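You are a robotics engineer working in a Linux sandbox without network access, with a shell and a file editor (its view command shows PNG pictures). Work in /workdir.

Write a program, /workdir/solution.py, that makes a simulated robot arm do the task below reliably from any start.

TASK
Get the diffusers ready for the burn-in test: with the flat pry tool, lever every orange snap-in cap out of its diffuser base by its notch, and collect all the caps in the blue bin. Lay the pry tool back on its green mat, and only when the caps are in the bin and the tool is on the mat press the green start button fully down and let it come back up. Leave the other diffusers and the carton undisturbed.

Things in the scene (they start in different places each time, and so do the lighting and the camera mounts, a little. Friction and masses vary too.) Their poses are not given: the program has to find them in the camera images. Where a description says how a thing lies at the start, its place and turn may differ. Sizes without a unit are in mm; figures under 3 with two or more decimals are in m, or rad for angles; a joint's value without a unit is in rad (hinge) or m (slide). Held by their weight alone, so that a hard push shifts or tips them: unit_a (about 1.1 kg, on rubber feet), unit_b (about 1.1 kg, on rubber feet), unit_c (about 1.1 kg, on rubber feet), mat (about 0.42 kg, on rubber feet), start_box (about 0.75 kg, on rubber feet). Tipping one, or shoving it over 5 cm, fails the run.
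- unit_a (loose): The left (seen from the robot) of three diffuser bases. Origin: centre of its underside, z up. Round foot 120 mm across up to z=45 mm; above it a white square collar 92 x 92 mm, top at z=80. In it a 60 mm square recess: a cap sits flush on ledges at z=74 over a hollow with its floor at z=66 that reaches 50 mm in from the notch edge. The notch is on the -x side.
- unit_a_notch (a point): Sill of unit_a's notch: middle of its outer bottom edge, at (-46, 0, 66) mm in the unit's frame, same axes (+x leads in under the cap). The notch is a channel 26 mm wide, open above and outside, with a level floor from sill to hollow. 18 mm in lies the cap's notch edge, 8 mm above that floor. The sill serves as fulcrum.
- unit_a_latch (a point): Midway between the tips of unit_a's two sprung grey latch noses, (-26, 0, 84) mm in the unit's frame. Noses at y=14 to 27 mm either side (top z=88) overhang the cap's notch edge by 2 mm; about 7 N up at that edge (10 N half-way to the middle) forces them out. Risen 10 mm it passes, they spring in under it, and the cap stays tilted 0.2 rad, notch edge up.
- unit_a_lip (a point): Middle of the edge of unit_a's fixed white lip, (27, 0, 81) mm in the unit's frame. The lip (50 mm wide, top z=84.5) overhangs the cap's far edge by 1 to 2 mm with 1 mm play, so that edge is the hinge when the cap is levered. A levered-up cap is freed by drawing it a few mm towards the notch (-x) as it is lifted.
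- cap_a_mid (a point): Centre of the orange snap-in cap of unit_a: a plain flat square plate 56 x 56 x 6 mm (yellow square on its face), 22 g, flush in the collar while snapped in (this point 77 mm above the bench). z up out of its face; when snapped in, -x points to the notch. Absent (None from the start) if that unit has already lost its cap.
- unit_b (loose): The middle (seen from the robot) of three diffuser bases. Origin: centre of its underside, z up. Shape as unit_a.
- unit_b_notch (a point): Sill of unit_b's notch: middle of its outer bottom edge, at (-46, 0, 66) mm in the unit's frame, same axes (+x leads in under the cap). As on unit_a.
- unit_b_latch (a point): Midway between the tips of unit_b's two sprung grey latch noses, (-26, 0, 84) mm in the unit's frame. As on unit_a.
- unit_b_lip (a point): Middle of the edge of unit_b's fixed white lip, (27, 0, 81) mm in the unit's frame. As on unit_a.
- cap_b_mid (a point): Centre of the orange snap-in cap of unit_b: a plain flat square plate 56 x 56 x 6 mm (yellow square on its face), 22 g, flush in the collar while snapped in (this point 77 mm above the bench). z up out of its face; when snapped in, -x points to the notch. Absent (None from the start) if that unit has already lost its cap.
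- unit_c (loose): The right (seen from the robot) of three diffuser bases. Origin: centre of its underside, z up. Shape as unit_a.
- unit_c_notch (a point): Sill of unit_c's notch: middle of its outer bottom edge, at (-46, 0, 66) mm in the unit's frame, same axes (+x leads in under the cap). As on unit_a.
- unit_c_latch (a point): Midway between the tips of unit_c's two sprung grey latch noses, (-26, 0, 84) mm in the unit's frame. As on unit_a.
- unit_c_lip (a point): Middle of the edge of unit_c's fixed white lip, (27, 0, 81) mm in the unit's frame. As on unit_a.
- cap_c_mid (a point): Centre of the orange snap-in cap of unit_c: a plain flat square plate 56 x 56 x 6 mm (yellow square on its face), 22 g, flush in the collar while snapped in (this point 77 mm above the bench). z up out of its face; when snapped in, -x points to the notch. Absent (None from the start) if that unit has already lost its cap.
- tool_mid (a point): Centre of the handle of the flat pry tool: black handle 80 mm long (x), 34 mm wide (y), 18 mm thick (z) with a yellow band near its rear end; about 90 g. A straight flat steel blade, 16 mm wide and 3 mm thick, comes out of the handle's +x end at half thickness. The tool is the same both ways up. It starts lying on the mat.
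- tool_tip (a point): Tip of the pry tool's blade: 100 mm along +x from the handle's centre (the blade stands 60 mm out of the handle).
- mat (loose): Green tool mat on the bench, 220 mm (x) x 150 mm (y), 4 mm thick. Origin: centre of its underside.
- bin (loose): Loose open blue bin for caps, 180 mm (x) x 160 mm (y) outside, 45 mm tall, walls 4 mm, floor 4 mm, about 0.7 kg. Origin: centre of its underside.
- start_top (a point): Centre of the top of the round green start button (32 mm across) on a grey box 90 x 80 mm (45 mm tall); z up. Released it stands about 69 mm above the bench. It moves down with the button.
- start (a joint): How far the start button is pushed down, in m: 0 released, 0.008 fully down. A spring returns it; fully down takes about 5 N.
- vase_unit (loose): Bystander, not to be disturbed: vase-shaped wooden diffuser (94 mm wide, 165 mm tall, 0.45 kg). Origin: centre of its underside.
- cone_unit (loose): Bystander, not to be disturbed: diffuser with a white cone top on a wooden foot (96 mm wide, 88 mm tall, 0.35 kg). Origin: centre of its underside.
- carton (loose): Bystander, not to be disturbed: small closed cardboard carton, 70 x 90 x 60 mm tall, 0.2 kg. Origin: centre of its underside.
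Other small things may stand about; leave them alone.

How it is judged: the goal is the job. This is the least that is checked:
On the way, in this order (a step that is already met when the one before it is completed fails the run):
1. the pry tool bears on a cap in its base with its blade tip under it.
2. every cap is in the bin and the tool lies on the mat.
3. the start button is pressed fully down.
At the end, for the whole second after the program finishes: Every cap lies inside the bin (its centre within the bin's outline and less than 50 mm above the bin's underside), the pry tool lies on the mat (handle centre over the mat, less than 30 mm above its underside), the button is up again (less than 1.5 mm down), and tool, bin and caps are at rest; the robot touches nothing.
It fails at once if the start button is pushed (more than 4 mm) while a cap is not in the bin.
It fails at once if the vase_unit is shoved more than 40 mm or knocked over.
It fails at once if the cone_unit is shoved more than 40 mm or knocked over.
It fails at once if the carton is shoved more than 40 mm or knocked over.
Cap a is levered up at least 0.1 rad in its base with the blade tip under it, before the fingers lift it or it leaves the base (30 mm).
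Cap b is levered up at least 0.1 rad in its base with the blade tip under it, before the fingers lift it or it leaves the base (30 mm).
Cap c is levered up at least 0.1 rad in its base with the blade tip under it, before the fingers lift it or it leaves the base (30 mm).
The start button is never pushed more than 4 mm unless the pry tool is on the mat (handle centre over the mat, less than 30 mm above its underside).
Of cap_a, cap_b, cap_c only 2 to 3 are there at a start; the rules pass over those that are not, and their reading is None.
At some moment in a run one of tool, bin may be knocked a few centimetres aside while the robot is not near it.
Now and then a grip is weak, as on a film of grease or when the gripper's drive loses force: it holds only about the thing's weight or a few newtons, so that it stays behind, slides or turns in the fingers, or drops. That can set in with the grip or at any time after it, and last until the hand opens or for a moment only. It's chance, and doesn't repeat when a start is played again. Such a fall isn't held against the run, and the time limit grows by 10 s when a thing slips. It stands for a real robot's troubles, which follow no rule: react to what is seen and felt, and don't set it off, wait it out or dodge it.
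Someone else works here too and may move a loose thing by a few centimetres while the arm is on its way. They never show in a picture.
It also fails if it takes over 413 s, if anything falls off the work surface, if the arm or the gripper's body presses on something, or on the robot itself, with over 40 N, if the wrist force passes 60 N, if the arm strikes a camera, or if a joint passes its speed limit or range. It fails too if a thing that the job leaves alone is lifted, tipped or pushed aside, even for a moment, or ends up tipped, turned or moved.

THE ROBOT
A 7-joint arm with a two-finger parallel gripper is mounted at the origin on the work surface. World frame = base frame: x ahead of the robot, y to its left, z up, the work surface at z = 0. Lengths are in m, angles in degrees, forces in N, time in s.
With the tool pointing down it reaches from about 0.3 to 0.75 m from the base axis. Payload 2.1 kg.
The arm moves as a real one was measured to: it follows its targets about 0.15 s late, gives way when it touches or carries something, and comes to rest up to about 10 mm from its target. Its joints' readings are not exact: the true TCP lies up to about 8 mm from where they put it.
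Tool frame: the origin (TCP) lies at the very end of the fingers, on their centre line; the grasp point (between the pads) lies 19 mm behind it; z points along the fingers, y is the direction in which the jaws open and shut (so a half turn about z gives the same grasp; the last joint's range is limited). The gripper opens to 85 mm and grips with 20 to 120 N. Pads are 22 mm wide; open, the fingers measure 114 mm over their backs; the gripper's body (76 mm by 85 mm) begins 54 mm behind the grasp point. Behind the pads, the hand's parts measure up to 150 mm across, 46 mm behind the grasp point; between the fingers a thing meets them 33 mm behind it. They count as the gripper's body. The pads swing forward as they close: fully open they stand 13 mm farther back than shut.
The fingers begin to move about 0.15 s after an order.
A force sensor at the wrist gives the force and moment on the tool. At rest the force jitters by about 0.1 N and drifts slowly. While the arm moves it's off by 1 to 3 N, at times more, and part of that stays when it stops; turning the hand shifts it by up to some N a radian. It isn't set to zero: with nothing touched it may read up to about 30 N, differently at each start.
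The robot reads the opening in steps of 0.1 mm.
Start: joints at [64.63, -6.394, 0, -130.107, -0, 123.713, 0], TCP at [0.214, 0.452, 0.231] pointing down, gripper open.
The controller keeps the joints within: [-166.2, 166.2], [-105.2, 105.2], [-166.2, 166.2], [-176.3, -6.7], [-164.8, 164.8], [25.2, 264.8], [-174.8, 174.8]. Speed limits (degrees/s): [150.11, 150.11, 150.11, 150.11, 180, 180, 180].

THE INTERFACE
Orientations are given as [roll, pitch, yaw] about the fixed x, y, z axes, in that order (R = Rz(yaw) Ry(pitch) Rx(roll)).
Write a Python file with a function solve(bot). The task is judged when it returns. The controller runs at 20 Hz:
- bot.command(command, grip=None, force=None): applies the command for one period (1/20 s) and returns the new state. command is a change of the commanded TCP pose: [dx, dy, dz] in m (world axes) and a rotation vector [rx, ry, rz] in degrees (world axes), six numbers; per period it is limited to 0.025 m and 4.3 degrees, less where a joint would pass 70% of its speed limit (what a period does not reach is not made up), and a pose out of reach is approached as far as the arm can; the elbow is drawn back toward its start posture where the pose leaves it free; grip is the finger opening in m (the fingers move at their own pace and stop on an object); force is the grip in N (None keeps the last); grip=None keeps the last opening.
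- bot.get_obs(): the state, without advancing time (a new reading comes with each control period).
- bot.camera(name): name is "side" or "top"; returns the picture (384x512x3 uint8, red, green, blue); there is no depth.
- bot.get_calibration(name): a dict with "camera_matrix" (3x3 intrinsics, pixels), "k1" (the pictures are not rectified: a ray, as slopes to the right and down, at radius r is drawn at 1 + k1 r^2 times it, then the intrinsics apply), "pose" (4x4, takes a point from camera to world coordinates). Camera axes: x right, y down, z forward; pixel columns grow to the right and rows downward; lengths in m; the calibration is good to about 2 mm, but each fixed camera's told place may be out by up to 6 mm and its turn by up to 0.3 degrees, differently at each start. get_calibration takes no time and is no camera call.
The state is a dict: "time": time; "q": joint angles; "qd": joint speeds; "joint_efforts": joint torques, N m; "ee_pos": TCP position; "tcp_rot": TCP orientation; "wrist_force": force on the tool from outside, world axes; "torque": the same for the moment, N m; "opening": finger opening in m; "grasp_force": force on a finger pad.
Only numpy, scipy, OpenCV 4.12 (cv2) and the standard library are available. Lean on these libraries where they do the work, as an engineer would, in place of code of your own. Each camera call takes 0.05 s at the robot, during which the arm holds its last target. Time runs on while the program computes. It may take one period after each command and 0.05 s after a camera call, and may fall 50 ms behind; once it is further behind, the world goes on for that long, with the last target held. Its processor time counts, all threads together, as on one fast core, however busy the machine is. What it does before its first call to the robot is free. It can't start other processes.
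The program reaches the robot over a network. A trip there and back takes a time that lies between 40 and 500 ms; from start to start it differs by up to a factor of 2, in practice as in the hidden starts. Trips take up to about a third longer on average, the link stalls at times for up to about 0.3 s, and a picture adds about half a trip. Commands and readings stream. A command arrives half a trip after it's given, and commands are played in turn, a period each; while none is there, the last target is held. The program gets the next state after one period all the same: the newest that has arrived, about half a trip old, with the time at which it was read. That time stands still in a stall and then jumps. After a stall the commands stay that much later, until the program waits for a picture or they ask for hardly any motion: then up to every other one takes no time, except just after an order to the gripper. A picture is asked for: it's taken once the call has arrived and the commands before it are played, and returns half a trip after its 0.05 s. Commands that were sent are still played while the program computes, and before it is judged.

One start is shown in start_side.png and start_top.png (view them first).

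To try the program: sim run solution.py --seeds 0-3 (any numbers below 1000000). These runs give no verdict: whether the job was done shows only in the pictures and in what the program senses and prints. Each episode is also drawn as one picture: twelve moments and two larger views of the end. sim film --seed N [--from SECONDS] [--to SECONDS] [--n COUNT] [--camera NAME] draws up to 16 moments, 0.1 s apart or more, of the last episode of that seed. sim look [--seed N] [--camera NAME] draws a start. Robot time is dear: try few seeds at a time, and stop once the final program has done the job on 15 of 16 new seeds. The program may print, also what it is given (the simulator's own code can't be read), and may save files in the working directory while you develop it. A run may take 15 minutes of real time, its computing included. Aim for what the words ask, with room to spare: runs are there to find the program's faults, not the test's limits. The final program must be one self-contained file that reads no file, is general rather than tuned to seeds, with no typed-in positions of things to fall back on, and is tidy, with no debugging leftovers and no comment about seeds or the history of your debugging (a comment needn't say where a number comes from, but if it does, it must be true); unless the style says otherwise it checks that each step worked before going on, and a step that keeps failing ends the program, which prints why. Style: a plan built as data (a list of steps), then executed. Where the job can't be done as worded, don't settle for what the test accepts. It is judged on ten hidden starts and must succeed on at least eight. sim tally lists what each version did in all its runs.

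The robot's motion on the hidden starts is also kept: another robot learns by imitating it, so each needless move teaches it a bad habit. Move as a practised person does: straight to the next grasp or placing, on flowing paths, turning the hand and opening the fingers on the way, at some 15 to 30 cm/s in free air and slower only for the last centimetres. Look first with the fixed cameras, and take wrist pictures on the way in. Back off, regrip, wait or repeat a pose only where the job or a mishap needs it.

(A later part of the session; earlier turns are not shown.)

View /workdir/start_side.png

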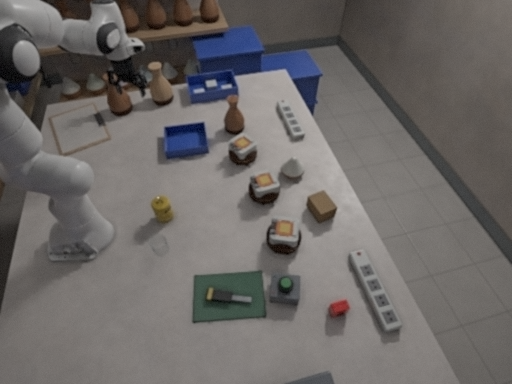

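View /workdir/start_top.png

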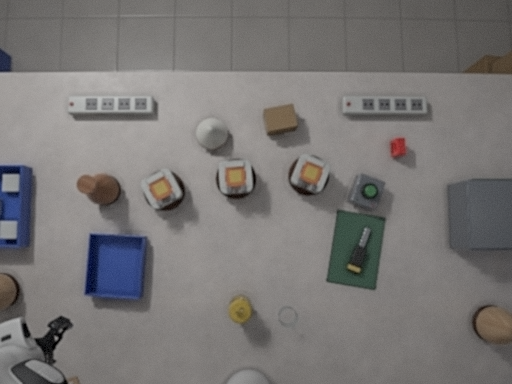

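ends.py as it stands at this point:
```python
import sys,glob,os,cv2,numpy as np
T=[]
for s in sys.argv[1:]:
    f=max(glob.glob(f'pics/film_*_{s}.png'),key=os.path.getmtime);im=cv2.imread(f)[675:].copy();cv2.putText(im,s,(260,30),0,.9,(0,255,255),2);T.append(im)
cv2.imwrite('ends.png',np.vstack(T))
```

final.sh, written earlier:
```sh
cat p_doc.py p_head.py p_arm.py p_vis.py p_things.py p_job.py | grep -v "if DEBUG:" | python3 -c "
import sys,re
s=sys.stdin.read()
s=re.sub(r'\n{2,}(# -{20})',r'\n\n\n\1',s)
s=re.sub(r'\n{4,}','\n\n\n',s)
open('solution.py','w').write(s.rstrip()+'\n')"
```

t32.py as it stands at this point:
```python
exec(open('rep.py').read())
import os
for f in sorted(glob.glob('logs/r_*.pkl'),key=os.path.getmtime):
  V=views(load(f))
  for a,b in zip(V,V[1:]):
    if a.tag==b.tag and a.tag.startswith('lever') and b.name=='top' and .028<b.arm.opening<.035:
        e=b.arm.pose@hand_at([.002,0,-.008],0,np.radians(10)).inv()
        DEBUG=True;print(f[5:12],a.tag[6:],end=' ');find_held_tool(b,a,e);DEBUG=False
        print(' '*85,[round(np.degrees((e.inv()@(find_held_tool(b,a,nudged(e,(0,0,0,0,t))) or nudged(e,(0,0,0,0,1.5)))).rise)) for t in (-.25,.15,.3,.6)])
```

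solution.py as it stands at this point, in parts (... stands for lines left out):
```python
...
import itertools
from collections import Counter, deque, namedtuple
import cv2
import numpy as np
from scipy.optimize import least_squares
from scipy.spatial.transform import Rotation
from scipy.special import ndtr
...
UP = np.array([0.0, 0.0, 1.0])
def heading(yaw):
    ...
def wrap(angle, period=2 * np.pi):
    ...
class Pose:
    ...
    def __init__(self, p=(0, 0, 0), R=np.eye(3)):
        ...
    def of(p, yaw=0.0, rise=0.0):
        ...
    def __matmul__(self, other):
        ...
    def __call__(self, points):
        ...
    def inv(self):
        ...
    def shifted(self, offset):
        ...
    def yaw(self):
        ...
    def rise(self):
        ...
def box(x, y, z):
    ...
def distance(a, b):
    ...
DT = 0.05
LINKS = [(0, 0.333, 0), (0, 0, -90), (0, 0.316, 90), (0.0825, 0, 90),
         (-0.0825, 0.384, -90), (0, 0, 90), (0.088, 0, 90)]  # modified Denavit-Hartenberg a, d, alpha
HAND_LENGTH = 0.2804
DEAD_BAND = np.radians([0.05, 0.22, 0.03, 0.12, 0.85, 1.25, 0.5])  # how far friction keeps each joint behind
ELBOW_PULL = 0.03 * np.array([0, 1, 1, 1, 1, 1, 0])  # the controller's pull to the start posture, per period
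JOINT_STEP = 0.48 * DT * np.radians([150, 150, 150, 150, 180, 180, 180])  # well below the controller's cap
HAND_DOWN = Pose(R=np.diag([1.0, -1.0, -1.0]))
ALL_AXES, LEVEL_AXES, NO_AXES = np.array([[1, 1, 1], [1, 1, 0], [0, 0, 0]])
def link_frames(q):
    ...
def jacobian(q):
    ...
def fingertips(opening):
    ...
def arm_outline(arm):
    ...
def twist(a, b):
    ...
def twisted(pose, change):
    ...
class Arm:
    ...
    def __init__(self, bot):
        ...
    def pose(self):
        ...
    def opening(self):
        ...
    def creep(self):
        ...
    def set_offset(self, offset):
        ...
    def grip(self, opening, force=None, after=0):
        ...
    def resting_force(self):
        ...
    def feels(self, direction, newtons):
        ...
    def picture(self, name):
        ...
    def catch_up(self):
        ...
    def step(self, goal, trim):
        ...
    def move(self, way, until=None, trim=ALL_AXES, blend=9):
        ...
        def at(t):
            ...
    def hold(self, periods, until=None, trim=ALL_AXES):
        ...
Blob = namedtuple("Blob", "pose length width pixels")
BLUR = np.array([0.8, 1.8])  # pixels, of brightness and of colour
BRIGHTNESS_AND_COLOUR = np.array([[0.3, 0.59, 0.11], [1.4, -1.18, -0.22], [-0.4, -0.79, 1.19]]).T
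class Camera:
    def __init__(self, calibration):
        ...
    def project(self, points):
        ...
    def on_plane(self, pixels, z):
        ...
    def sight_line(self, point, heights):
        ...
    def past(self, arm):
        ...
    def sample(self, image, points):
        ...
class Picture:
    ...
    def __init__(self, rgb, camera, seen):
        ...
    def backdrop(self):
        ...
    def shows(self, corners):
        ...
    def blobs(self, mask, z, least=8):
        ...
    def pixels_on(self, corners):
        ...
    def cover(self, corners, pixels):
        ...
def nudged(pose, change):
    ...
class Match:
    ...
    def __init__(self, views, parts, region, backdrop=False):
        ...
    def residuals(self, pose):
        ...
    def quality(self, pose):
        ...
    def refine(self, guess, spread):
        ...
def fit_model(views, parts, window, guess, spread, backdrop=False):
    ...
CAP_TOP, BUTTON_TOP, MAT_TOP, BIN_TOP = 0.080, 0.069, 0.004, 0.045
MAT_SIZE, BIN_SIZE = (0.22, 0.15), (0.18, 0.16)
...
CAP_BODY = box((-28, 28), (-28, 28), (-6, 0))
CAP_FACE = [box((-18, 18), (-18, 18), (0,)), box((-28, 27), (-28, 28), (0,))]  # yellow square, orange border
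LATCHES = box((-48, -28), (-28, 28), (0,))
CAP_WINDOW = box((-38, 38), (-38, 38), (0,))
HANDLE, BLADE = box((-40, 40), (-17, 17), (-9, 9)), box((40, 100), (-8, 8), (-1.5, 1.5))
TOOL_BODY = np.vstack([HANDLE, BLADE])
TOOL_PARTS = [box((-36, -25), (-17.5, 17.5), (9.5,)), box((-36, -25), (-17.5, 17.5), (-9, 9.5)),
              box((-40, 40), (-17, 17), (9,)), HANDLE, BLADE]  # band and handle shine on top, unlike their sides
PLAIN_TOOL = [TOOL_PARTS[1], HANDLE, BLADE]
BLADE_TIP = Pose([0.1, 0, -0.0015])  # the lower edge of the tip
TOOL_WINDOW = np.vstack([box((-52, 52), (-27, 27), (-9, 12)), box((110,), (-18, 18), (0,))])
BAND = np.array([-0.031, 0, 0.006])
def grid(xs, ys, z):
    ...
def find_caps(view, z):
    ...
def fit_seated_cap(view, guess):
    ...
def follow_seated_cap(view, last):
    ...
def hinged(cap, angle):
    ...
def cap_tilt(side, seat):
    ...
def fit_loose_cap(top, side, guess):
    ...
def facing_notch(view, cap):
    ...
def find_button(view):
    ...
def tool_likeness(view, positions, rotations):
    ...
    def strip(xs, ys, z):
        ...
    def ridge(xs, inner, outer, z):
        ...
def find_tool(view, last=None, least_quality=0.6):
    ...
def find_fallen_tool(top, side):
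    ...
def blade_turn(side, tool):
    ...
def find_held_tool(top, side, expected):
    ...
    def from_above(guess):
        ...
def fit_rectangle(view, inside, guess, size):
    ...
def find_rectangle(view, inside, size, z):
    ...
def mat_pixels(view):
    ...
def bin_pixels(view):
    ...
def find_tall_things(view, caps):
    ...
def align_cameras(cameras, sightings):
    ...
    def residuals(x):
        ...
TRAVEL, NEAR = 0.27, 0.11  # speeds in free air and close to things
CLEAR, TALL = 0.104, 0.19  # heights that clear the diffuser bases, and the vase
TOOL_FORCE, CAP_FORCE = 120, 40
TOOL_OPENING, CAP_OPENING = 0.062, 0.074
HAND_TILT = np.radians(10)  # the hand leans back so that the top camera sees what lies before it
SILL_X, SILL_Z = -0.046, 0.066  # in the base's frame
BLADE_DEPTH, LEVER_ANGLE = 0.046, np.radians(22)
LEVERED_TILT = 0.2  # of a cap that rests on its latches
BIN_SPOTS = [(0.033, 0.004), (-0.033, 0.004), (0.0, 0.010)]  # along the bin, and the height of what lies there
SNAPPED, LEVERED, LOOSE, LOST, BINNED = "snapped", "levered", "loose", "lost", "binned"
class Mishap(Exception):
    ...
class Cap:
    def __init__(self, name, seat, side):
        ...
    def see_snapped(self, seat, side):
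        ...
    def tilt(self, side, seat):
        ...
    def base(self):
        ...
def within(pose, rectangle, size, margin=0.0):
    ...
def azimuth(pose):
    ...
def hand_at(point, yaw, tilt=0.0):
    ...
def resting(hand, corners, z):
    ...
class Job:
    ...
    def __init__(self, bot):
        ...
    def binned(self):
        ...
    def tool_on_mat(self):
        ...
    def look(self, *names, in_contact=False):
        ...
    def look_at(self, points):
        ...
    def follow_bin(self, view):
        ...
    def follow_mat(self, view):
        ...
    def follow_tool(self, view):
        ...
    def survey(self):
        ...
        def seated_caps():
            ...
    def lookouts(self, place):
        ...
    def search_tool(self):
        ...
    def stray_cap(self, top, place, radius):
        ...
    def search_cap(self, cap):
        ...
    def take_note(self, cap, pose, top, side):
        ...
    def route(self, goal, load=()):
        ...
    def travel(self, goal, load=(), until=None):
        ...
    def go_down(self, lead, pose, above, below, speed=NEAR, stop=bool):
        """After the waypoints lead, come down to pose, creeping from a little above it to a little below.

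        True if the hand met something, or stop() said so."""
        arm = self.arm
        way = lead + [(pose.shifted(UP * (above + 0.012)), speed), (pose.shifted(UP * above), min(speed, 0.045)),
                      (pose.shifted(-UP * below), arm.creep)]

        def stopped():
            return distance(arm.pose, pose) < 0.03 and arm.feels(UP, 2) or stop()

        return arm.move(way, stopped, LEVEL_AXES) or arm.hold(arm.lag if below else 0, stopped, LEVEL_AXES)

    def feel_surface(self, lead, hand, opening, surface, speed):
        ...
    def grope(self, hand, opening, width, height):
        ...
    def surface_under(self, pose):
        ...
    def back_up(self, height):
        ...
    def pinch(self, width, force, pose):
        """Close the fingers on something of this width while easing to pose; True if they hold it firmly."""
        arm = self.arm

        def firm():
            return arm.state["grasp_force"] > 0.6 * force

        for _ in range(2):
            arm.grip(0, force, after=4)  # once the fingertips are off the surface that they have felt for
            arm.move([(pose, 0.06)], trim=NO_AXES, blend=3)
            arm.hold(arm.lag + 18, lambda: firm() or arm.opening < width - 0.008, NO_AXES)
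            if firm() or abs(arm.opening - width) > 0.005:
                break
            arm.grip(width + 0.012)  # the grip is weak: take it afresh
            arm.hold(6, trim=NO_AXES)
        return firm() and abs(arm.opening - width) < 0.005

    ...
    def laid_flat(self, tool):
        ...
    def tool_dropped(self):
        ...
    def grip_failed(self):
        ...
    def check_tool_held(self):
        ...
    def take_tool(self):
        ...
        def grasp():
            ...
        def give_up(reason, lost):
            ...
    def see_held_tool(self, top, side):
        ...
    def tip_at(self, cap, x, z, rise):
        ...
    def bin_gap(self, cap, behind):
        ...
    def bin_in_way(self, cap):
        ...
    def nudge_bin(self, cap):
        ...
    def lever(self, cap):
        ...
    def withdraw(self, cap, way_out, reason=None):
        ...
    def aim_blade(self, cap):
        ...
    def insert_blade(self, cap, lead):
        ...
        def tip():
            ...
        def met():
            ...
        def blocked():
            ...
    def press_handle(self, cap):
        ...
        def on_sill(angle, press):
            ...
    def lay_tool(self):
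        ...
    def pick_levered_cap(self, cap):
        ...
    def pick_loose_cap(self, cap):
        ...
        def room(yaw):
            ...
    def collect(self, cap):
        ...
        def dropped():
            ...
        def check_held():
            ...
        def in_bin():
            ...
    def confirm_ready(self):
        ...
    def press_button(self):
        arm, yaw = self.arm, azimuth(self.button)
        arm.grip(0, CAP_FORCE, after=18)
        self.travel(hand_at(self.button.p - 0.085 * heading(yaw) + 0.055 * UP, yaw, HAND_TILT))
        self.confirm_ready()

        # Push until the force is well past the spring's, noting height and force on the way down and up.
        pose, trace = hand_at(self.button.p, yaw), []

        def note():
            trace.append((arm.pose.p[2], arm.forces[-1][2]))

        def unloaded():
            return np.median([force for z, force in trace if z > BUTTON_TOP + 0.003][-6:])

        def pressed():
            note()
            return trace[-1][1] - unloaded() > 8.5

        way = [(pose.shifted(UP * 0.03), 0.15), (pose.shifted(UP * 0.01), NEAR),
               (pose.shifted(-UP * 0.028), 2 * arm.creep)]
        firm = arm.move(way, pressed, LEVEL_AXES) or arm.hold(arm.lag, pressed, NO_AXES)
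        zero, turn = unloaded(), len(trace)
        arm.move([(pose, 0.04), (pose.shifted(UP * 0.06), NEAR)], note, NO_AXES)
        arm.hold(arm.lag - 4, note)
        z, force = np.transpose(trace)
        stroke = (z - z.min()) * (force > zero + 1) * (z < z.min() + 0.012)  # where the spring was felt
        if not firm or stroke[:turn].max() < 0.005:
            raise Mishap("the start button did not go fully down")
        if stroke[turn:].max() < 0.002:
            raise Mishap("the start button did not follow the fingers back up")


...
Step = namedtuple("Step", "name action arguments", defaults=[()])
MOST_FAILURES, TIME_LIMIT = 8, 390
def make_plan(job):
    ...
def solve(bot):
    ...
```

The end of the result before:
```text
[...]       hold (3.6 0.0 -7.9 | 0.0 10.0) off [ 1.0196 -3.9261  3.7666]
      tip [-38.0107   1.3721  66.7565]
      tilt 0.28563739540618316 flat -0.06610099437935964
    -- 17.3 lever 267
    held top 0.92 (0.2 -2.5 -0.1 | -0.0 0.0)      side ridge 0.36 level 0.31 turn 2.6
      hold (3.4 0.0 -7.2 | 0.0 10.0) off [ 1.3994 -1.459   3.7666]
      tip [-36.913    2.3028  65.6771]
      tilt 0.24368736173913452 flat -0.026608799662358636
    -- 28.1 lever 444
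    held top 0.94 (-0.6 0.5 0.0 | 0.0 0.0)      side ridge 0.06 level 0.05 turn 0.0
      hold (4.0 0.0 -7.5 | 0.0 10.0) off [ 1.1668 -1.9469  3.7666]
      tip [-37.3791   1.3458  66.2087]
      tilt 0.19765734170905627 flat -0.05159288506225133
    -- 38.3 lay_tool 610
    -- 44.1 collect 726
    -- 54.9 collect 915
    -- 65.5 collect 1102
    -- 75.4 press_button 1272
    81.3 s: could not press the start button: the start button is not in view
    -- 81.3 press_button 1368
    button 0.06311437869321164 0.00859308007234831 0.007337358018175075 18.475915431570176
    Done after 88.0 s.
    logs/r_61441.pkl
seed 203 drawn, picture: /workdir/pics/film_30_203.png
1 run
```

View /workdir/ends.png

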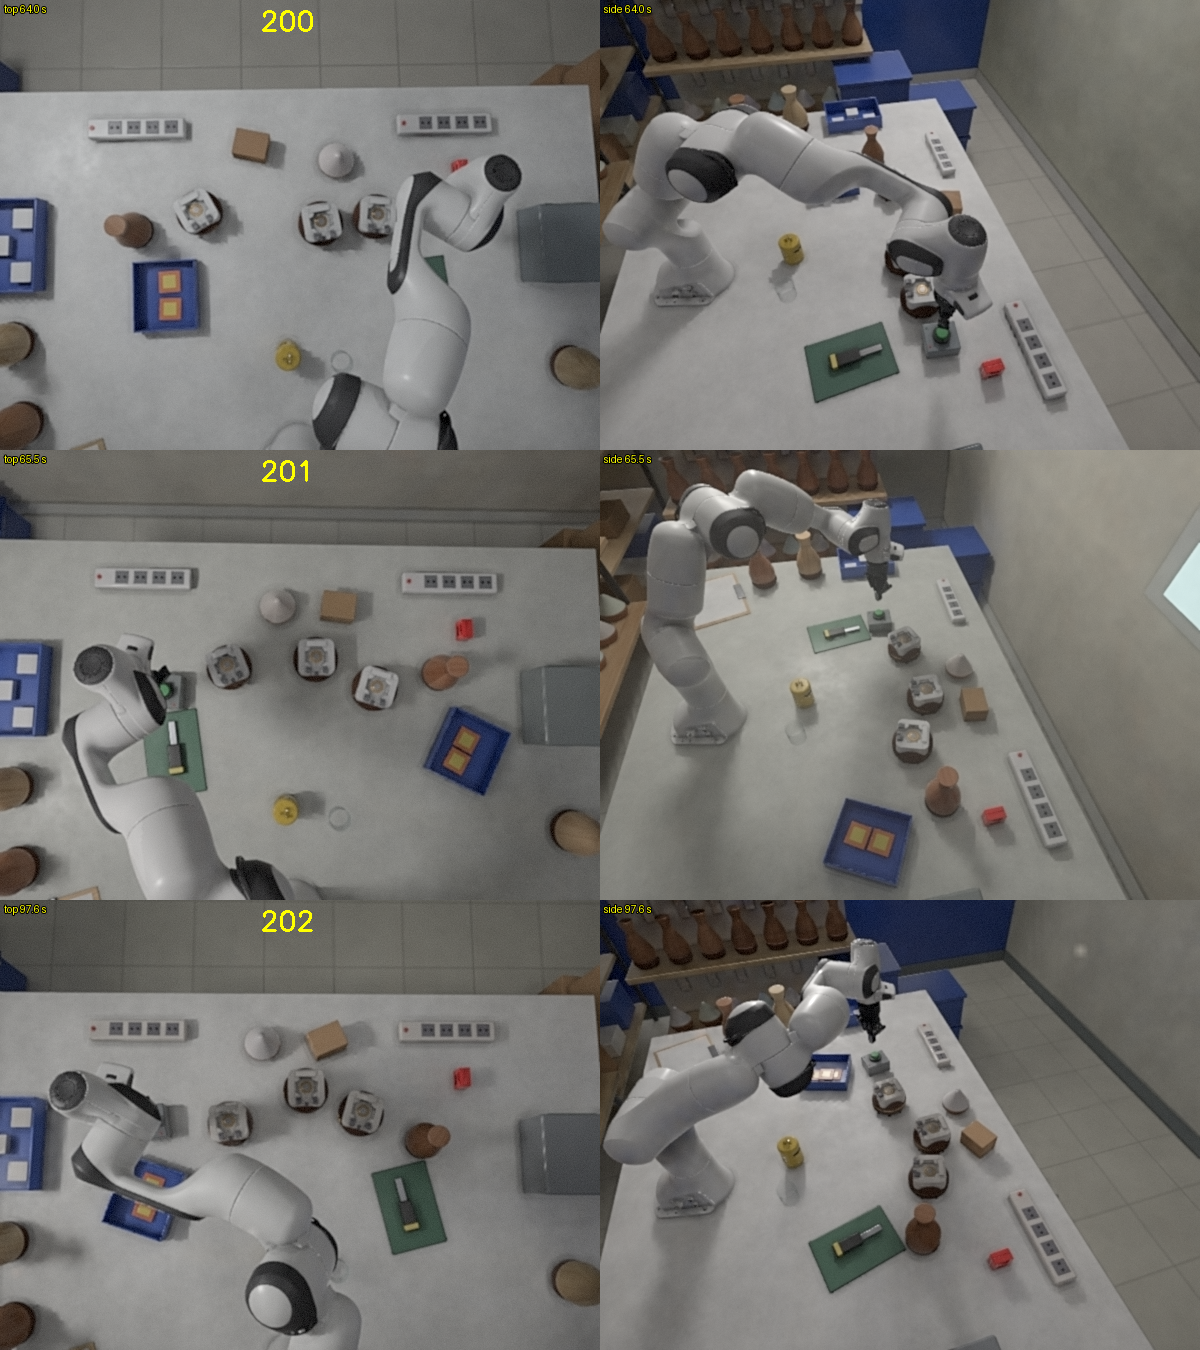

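```bash
cd /workdir && cat > t33.py <<'E'
exec(open('rep.py').read())
import os
T=[]
for f in sorted(glob.glob('logs/r_*.pkl'),key=os.path.getmtime):
  d=load(f);V=views(d);b=find_button(V[0]);Q=np.array([l[0]['q'] for l in d['log']])
  P=[v for v in V if v.tag.startswith('press')]
  print(f,'qmin',Q.min(0).round(),'qmax',Q.max(0).round())
  if P:
    v=P[0];print('    ',fmt(b),v.shows(b(CAP_FACE[0])),fmt(find_button(v)),[fmt(find_button(w)) for w in P[1:2] if w.name=='side']);T.append(draw(v,b,[CAP_FACE[0]],at=(0,0,0),h=48,k=3))
sheet(T,6)
E
python3 t33.py; python3 -c "
exec(open('lib.py').read());d=load('logs/r_61441.pkl');print(d['aligned']['top'][0],d['aligned']['side'][0])"
```

View /workdir/v2.png

View /workdir/pics/film_28_202.png

```text
logs/r_52332.pkl qmin [ -53.  -11.  -27. -164.  -27.  120.  -87.] qmax [ 65.  42.  30. -83.  40. 215.  63.]
     (621.2 -359.9 69.0 | 0.0 0.0) True (621.2 -359.9 69.0 | 0.0 0.0) ['(621.2 -361.6 69.0 | 0.0 0.0)']
logs/r_95767.pkl qmin [ -54.  -21.  -39. -168.  -30.  124. -153.] qmax [  65.   33.   27. -100.  141.  204.   66.]
     (549.1 -374.0 69.0 | 0.0 0.0) True (549.4 -373.9 69.0 | 0.0 0.0) ['(549.5 -375.7 69.0 | 0.0 0.0)']
logs/r_32849.pkl qmin [ -78.  -40.  -31. -167.  -29.  122.  -89.] qmax [ 65.  41. 130. -85.  53. 214.  58.]
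     (595.8 387.4 69.0 | 0.0 0.0) False None ['(595.0 385.9 69.0 | 0.0 0.0)']
logs/r_56731.pkl qmin [ -60.  -38.  -47. -162.  -23.  123.  -87.] qmax [ 65.  36.  49. -93.  36. 202.  70.]
     (576.7 -364.4 69.0 | 0.0 0.0) True (576.8 -364.3 69.0 | 0.0 0.0) ['(576.2 -366.9 69.0 | 0.0 0.0)']
logs/r_15432.pkl qmin [ -48.  -36.  -40. -165.  -28.  121.  -65.] qmax [ 65.  41.  39. -84.  34. 209.  83.]
     (604.0 -372.4 69.0 | 0.0 0.0) True (604.0 -372.2 69.0 | 0.0 0.0) ['(603.8 -374.8 69.0 | 0.0 0.0)']
logs/r_1118.pkl qmin [ -49.  -32.  -37. -163.  -28.  123.  -74.] qmax [  65.   31.   31. -102.   37.  208.   58.]
     (566.3 -432.6 69.0 | 0.0 0.0) True (566.5 -432.4 69.0 | 0.0 0.0) []
logs/r_87728.pkl qmin [ -64.  -27.  -20. -155.  -33.  124.  -77.] qmax [ 65.  33.  38. -96.  30. 198.  97.]
     (537.4 -405.4 69.0 | 0.0 0.0) True (540.2 -406.1 69.0 | 0.0 0.0) []
logs/r_18240.pkl qmin [ -57.  -39.  -46. -162.  -41.  124.  -80.] qmax [  65.   31.   25. -102.   43.  216.   80.]
     (525.6 344.0 69.0 | 0.0 0.0) False None ['(525.8 343.1 69.0 | 0.0 0.0)']
logs/r_8272.pkl qmin [ -44.  -25.  -53. -162.  -40.  123.  -50.] qmax [ 80.  37.  29. -91.  22. 214.  93.]
     (569.1 390.4 69.0 | 0.0 0.0) False None ['(569.0 388.9 69.0 | 0.0 0.0)']
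logs/r_33470.pkl qmin [ -47.  -32.  -43. -157.  -26.  122.  -79.] qmax [ 65.  40.  37. -86.  31. 202.  66.]
     (597.4 381.4 69.0 | 0.0 0.0) False None ['(596.8 378.0 69.0 | 0.0 0.0)']
logs/r_15406.pkl qmin [ -38.  -32.  -46. -157.  -36.  121.  -73.] qmax [ 65.  41.  22. -84.  33. 203.  67.]
     (580.2 410.3 69.0 | 0.0 0.0) False None ['(580.2 409.7 69.0 | 0.0 0.0)']
logs/r_17748.pkl qmin [ -52.  -18.  -23. -166.  -34.  120.  -75.] qmax [ 65.  41.  36. -84.  45. 202.  88.]
     (590.5 399.4 69.0 | 0.0 0.0) False None ['(590.3 398.3 69.0 | 0.0 0.0)']
logs/r_94599.pkl qmin [ -52.  -13.  -31. -165.  -42.  120.  -71.] qmax [ 65.  42.  43. -82.  30. 208.  84.]
     (580.0 -426.8 69.0 | 0.0 0.0) True (579.7 -426.1 69.0 | 0.0 0.0) []
logs/r_61441.pkl qmin [ -48.  -35.  -29. -163.  -28.  122. -102.] qmax [ 65.  40.  39. -86.  46. 201.  64.]
     (559.7 430.7 69.0 | 0.0 0.0) False None ['None']
[ 0.477 -0.007  1.218] [ 0.41  -0.685  0.969]
```

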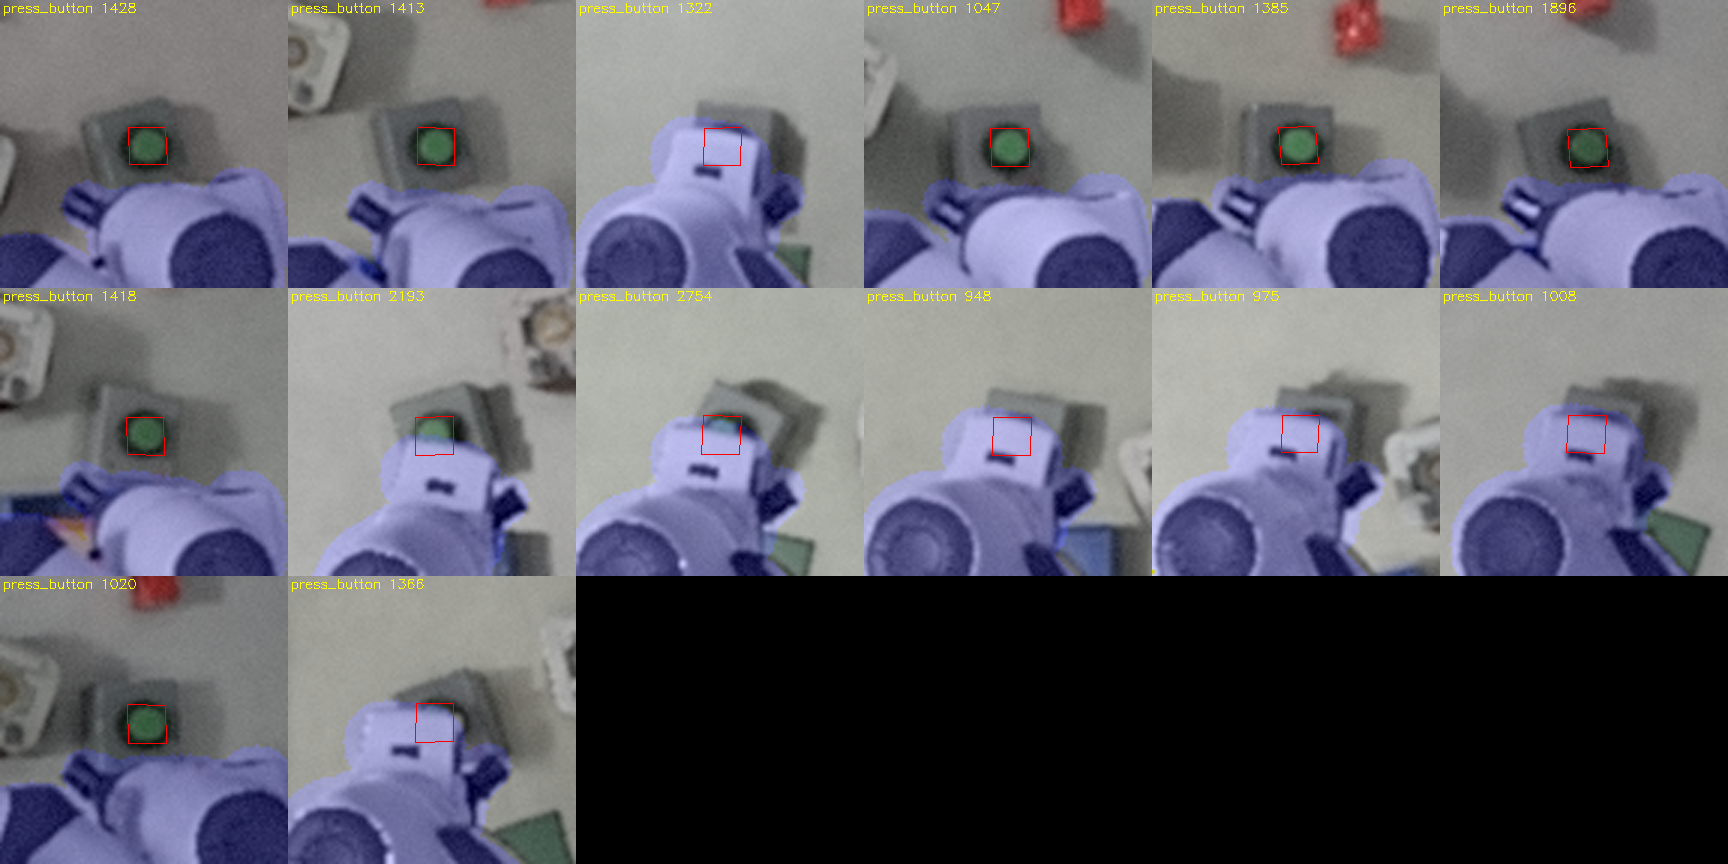

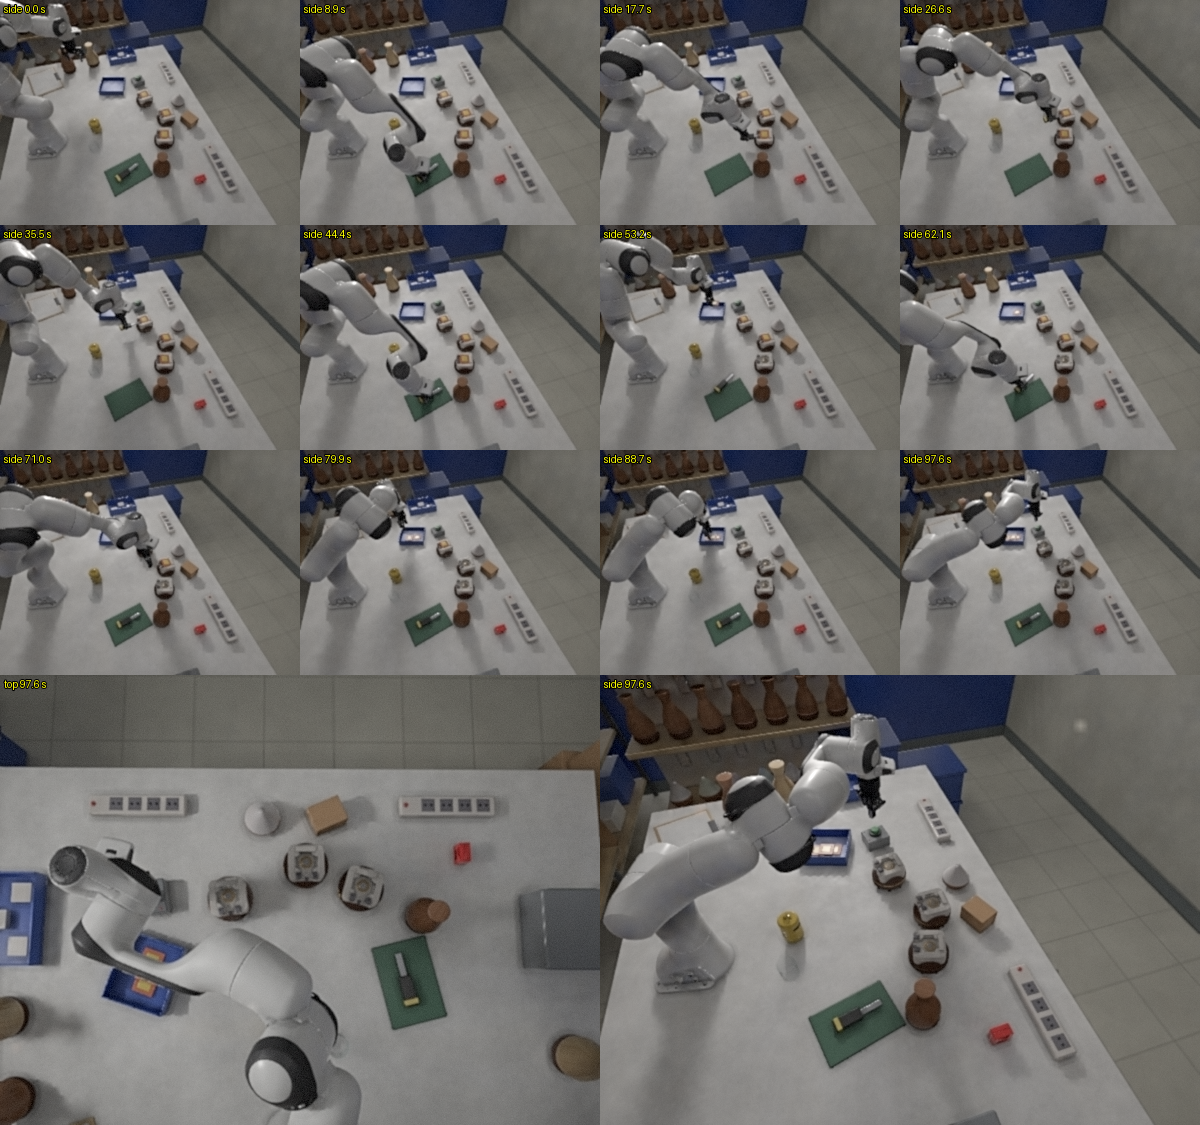

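```bash
cd /workdir && cat > t34.py <<'E'
exec(open('rep.py').read())
d=load('logs/r_61441.pkl');V=views(d);cam=V[0].camera;q0=np.radians(V[0].arm.state['q'])
def fk(q): return link_frames(q)[-1]@Pose([0,0,HAND_LENGTH])
K=fk(q0).inv()@V[0].arm.pose
def ik(T,az):
    q=q0.copy();q[0]=az
    for _ in range(80):
        J=jacobian(q);P=np.linalg.pinv(J);e=twist(fk(q)@K,T);e*=min(1,.15/(np.linalg.norm(e)+1e-9));pull=3*ELBOW_PULL*(q0-q);q=q+pull+P@(e-J@pull)
    return q
for name,f in {
 'now':lambda b,az:hand_at(b.p-.085*heading(az)+.055*UP,az,HAND_TILT),
 'r.125':lambda b,az:hand_at(b.p-.125*heading(az)+.055*UP,az,HAND_TILT),
 'x.10':lambda b,az:hand_at(b.p+[-.10,0,.055],az,HAND_TILT),
 'x.11 yaw0':lambda b,az:hand_at(b.p+[-.11,0,.055],0,HAND_TILT),
 'r.11 yaw0':lambda b,az:hand_at(b.p-.11*heading(az)+.055*UP,0,HAND_TILT),
 'r.10 yaw-.4':lambda b,az:hand_at(b.p-.10*heading(az)+.055*UP,-.4,HAND_TILT),
 'half .12':lambda b,az:hand_at(b.p-.12*heading(az/2)+.055*UP,0,HAND_TILT)}.items():
    r=[]
    for x,y in [(.53,.34),(.56,.43),(.6,.39),(.63,.44),(.63,.35),(.53,-.4),(.6,-.37),(.63,-.44)]:
        b=Pose([x,y,.069]);q=ik(f(b,azimuth(b)),azimuth(b))
        a=FakeArm(dict(q=np.degrees(q),opening=0.),np.zeros(3));D=cv2.distanceTransform(cam.past(a).astype(np.uint8),cv2.DIST_L2,3)
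        r.append(round(float(cam.sample(D,b.p[None])[0])*2.7))
    print(name,r)
Q=np.array([l[0]['q'] for l in load('logs/r_32849.pkl')['log']]);print(Q[600::60].round())
E
python3 t34.py
```

```text
now [2, 0, 0, 0, 0, 36, 30, 23]
r.125 [41, 23, 19, 9, 16, 77, 70, 59]
x.10 [53, 57, 43, 47, 30, 60, 54, 51]
x.11 yaw0 [82, 86, 73, 74, 58, 96, 90, 80]
r.11 yaw0 [44, 26, 21, 14, 18, 61, 56, 47]
r.10 yaw-.4 [48, 35, 27, 19, 25, 52, 45, 38]
half .12 [71, 71, 59, 54, 49, 91, 84, 80]
[[ -67.   11.   56. -159.   51.  192.  -56.]
 [ -45.  -16.   44. -163.   36.  161.  -26.]
 [ -76.  -36.  130. -130.   45.  153.   24.]
 [ -38.  -14.   60. -150.   22.  151.  -14.]
 [  -5.   15.   21. -126.   -8.  140.    5.]
 [ -38.   19.   -2. -129.   21.  151.  -78.]
 [ -23.   -2.   15. -145.   10.  152.  -30.]
 [  -9.   20.    7. -119.   -3.  139.  -11.]
 [ -43.   18.   -2. -133.   24.  153.  -88.]
 [ -34.  -11.   15. -155.   11.  153.  -19.]
 [ -30.    8.    3. -133.    2.  144.  -27.]
 [ -46.   22.    5. -131.   20.  156.  -82.]
 [   5.   11.   25. -129.   -8.  150.    2.]
 [  28.   41.    7.  -88.   -5.  128.    3.]]
```

```bash
cd /workdir && python3 - <<'E'
s=open('p_job.py').read()
for a,b in [("        arm, yaw = self.arm, azimuth(self.button)\n","        arm = self.arm\n"),
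("hand_at(self.button.p - 0.085 * heading(yaw) + 0.055 * UP, yaw, HAND_TILT)","hand_at(self.button([-0.095, 0, 0.055]), 0, HAND_TILT)"),
("hand_at(self.button.p, yaw), []","hand_at(self.button.p, 0), []")]:
    assert a in s;s=s.replace(a,b)
open('p_job.py','w').write(s)
E
sh final.sh; awk 'length>120{print NR": "length": "$0}' solution.py; python3 -m pyflakes solution.py; sim run solution.py --seeds 204-207; python3 ends.py 204 205 206 207
```

View /workdir/ends.png

```text
seed 204: ran (84.12 s, 0.78 s of it while the program computed)
  peaks (forces smoothed over 0.04 s; joint_speed as a share of its limit): {'wrist_N': 16.37, 'joint_speed': 0.65}; upsets: ['tool knocked at 39.1 s']
  printed:
    7.7 s: could not lever cap 1: the pry tool slipped out of the fingers
    53.6 s: could not put cap 2 in the bin: cap 2 slipped out of the fingers
    Done after 82.5 s.
seed 205: ran (107.71 s, 1.6 s of it while the program computed)
  peaks (forces smoothed over 0.04 s; joint_speed as a share of its limit): {'wrist_N': 13.84, 'joint_speed': 0.53}; upsets: ['tool knocked at 71.3 s', 'bin was moved 21 mm at 76.8 s']
  printed:
    18.6 s: could not lever cap 3: the cap did not come up
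    28.9 s: could not lever cap 3: the cap did not come up
    34.0 s: could not lever cap 2: the pry tool is not held well
    Done after 106.2 s.
seed 206: ran (76.9 s, 0.63 s of it while the program computed)
  peaks (forces smoothed over 0.04 s; joint_speed as a share of its limit): {'wrist_N': 13.75, 'joint_speed': 0.53}; upsets: ['bin was moved 22 mm at 46.5 s', 'bin knocked at 61.4 s']
  printed:
    Done after 75.4 s.
seed 207: ran (79.3 s, 0.84 s of it while the program computed)
  peaks (forces smoothed over 0.04 s; joint_speed as a share of its limit): {'wrist_N': 23.25, 'joint_speed': 0.49}; upsets: ['bin was moved 16 mm at 36.7 s', 'bin knocked at 44.5 s']
  printed:
    46.4 s: could not put cap 2 in the bin: cap 2 slipped out of the fingers
    50.2 s: could not put cap 2 in the bin: cap 2 slipped out of the fingers
    Done after 77.8 s.
seed 204 drawn, picture: /workdir/pics/film_34_204.png
seed 205 drawn, picture: /workdir/pics/film_34_205.png
seed 206 drawn, picture: /workdir/pics/film_34_206.png
seed 207 drawn, picture: /workdir/pics/film_34_207.png
4 run
```

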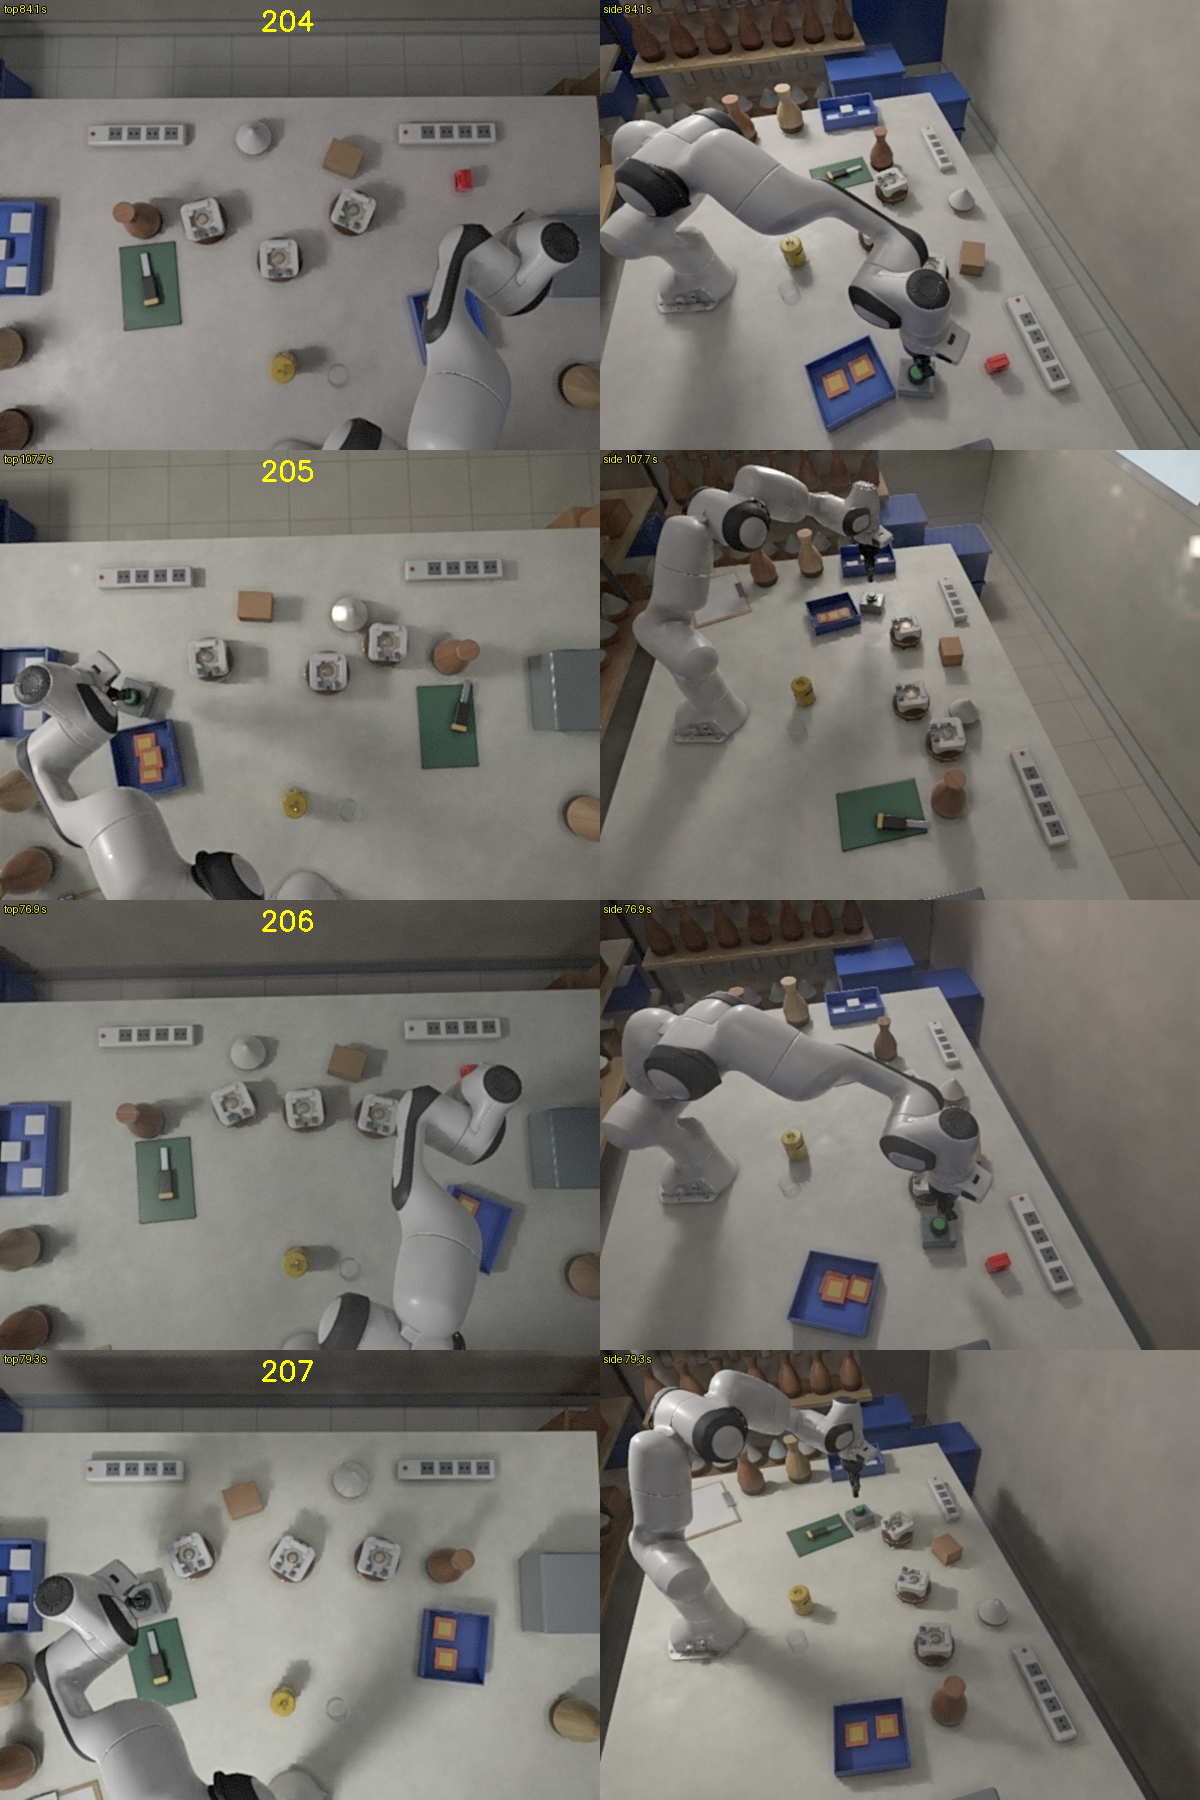

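```bash
cd /workdir && sim film --seed 205 --from 13 --to 32 --n 16 --camera side; sim film --seed 207 --from 44 --to 54 --n 16 --camera side; python3 -c "
import cv2,glob
for f in glob.glob('pics/part_*_20[57].png'): print(f,cv2.imread(f).shape)"
```

```text
picture: /workdir/pics/part_2_205.png
picture: /workdir/pics/part_3_207.png
pics/part_2_205.png (900, 1200, 3)
pics/part_3_207.png (900, 1200, 3)
```

View /workdir/pics/part_2_205.png

View /workdir/pics/part_3_207.png

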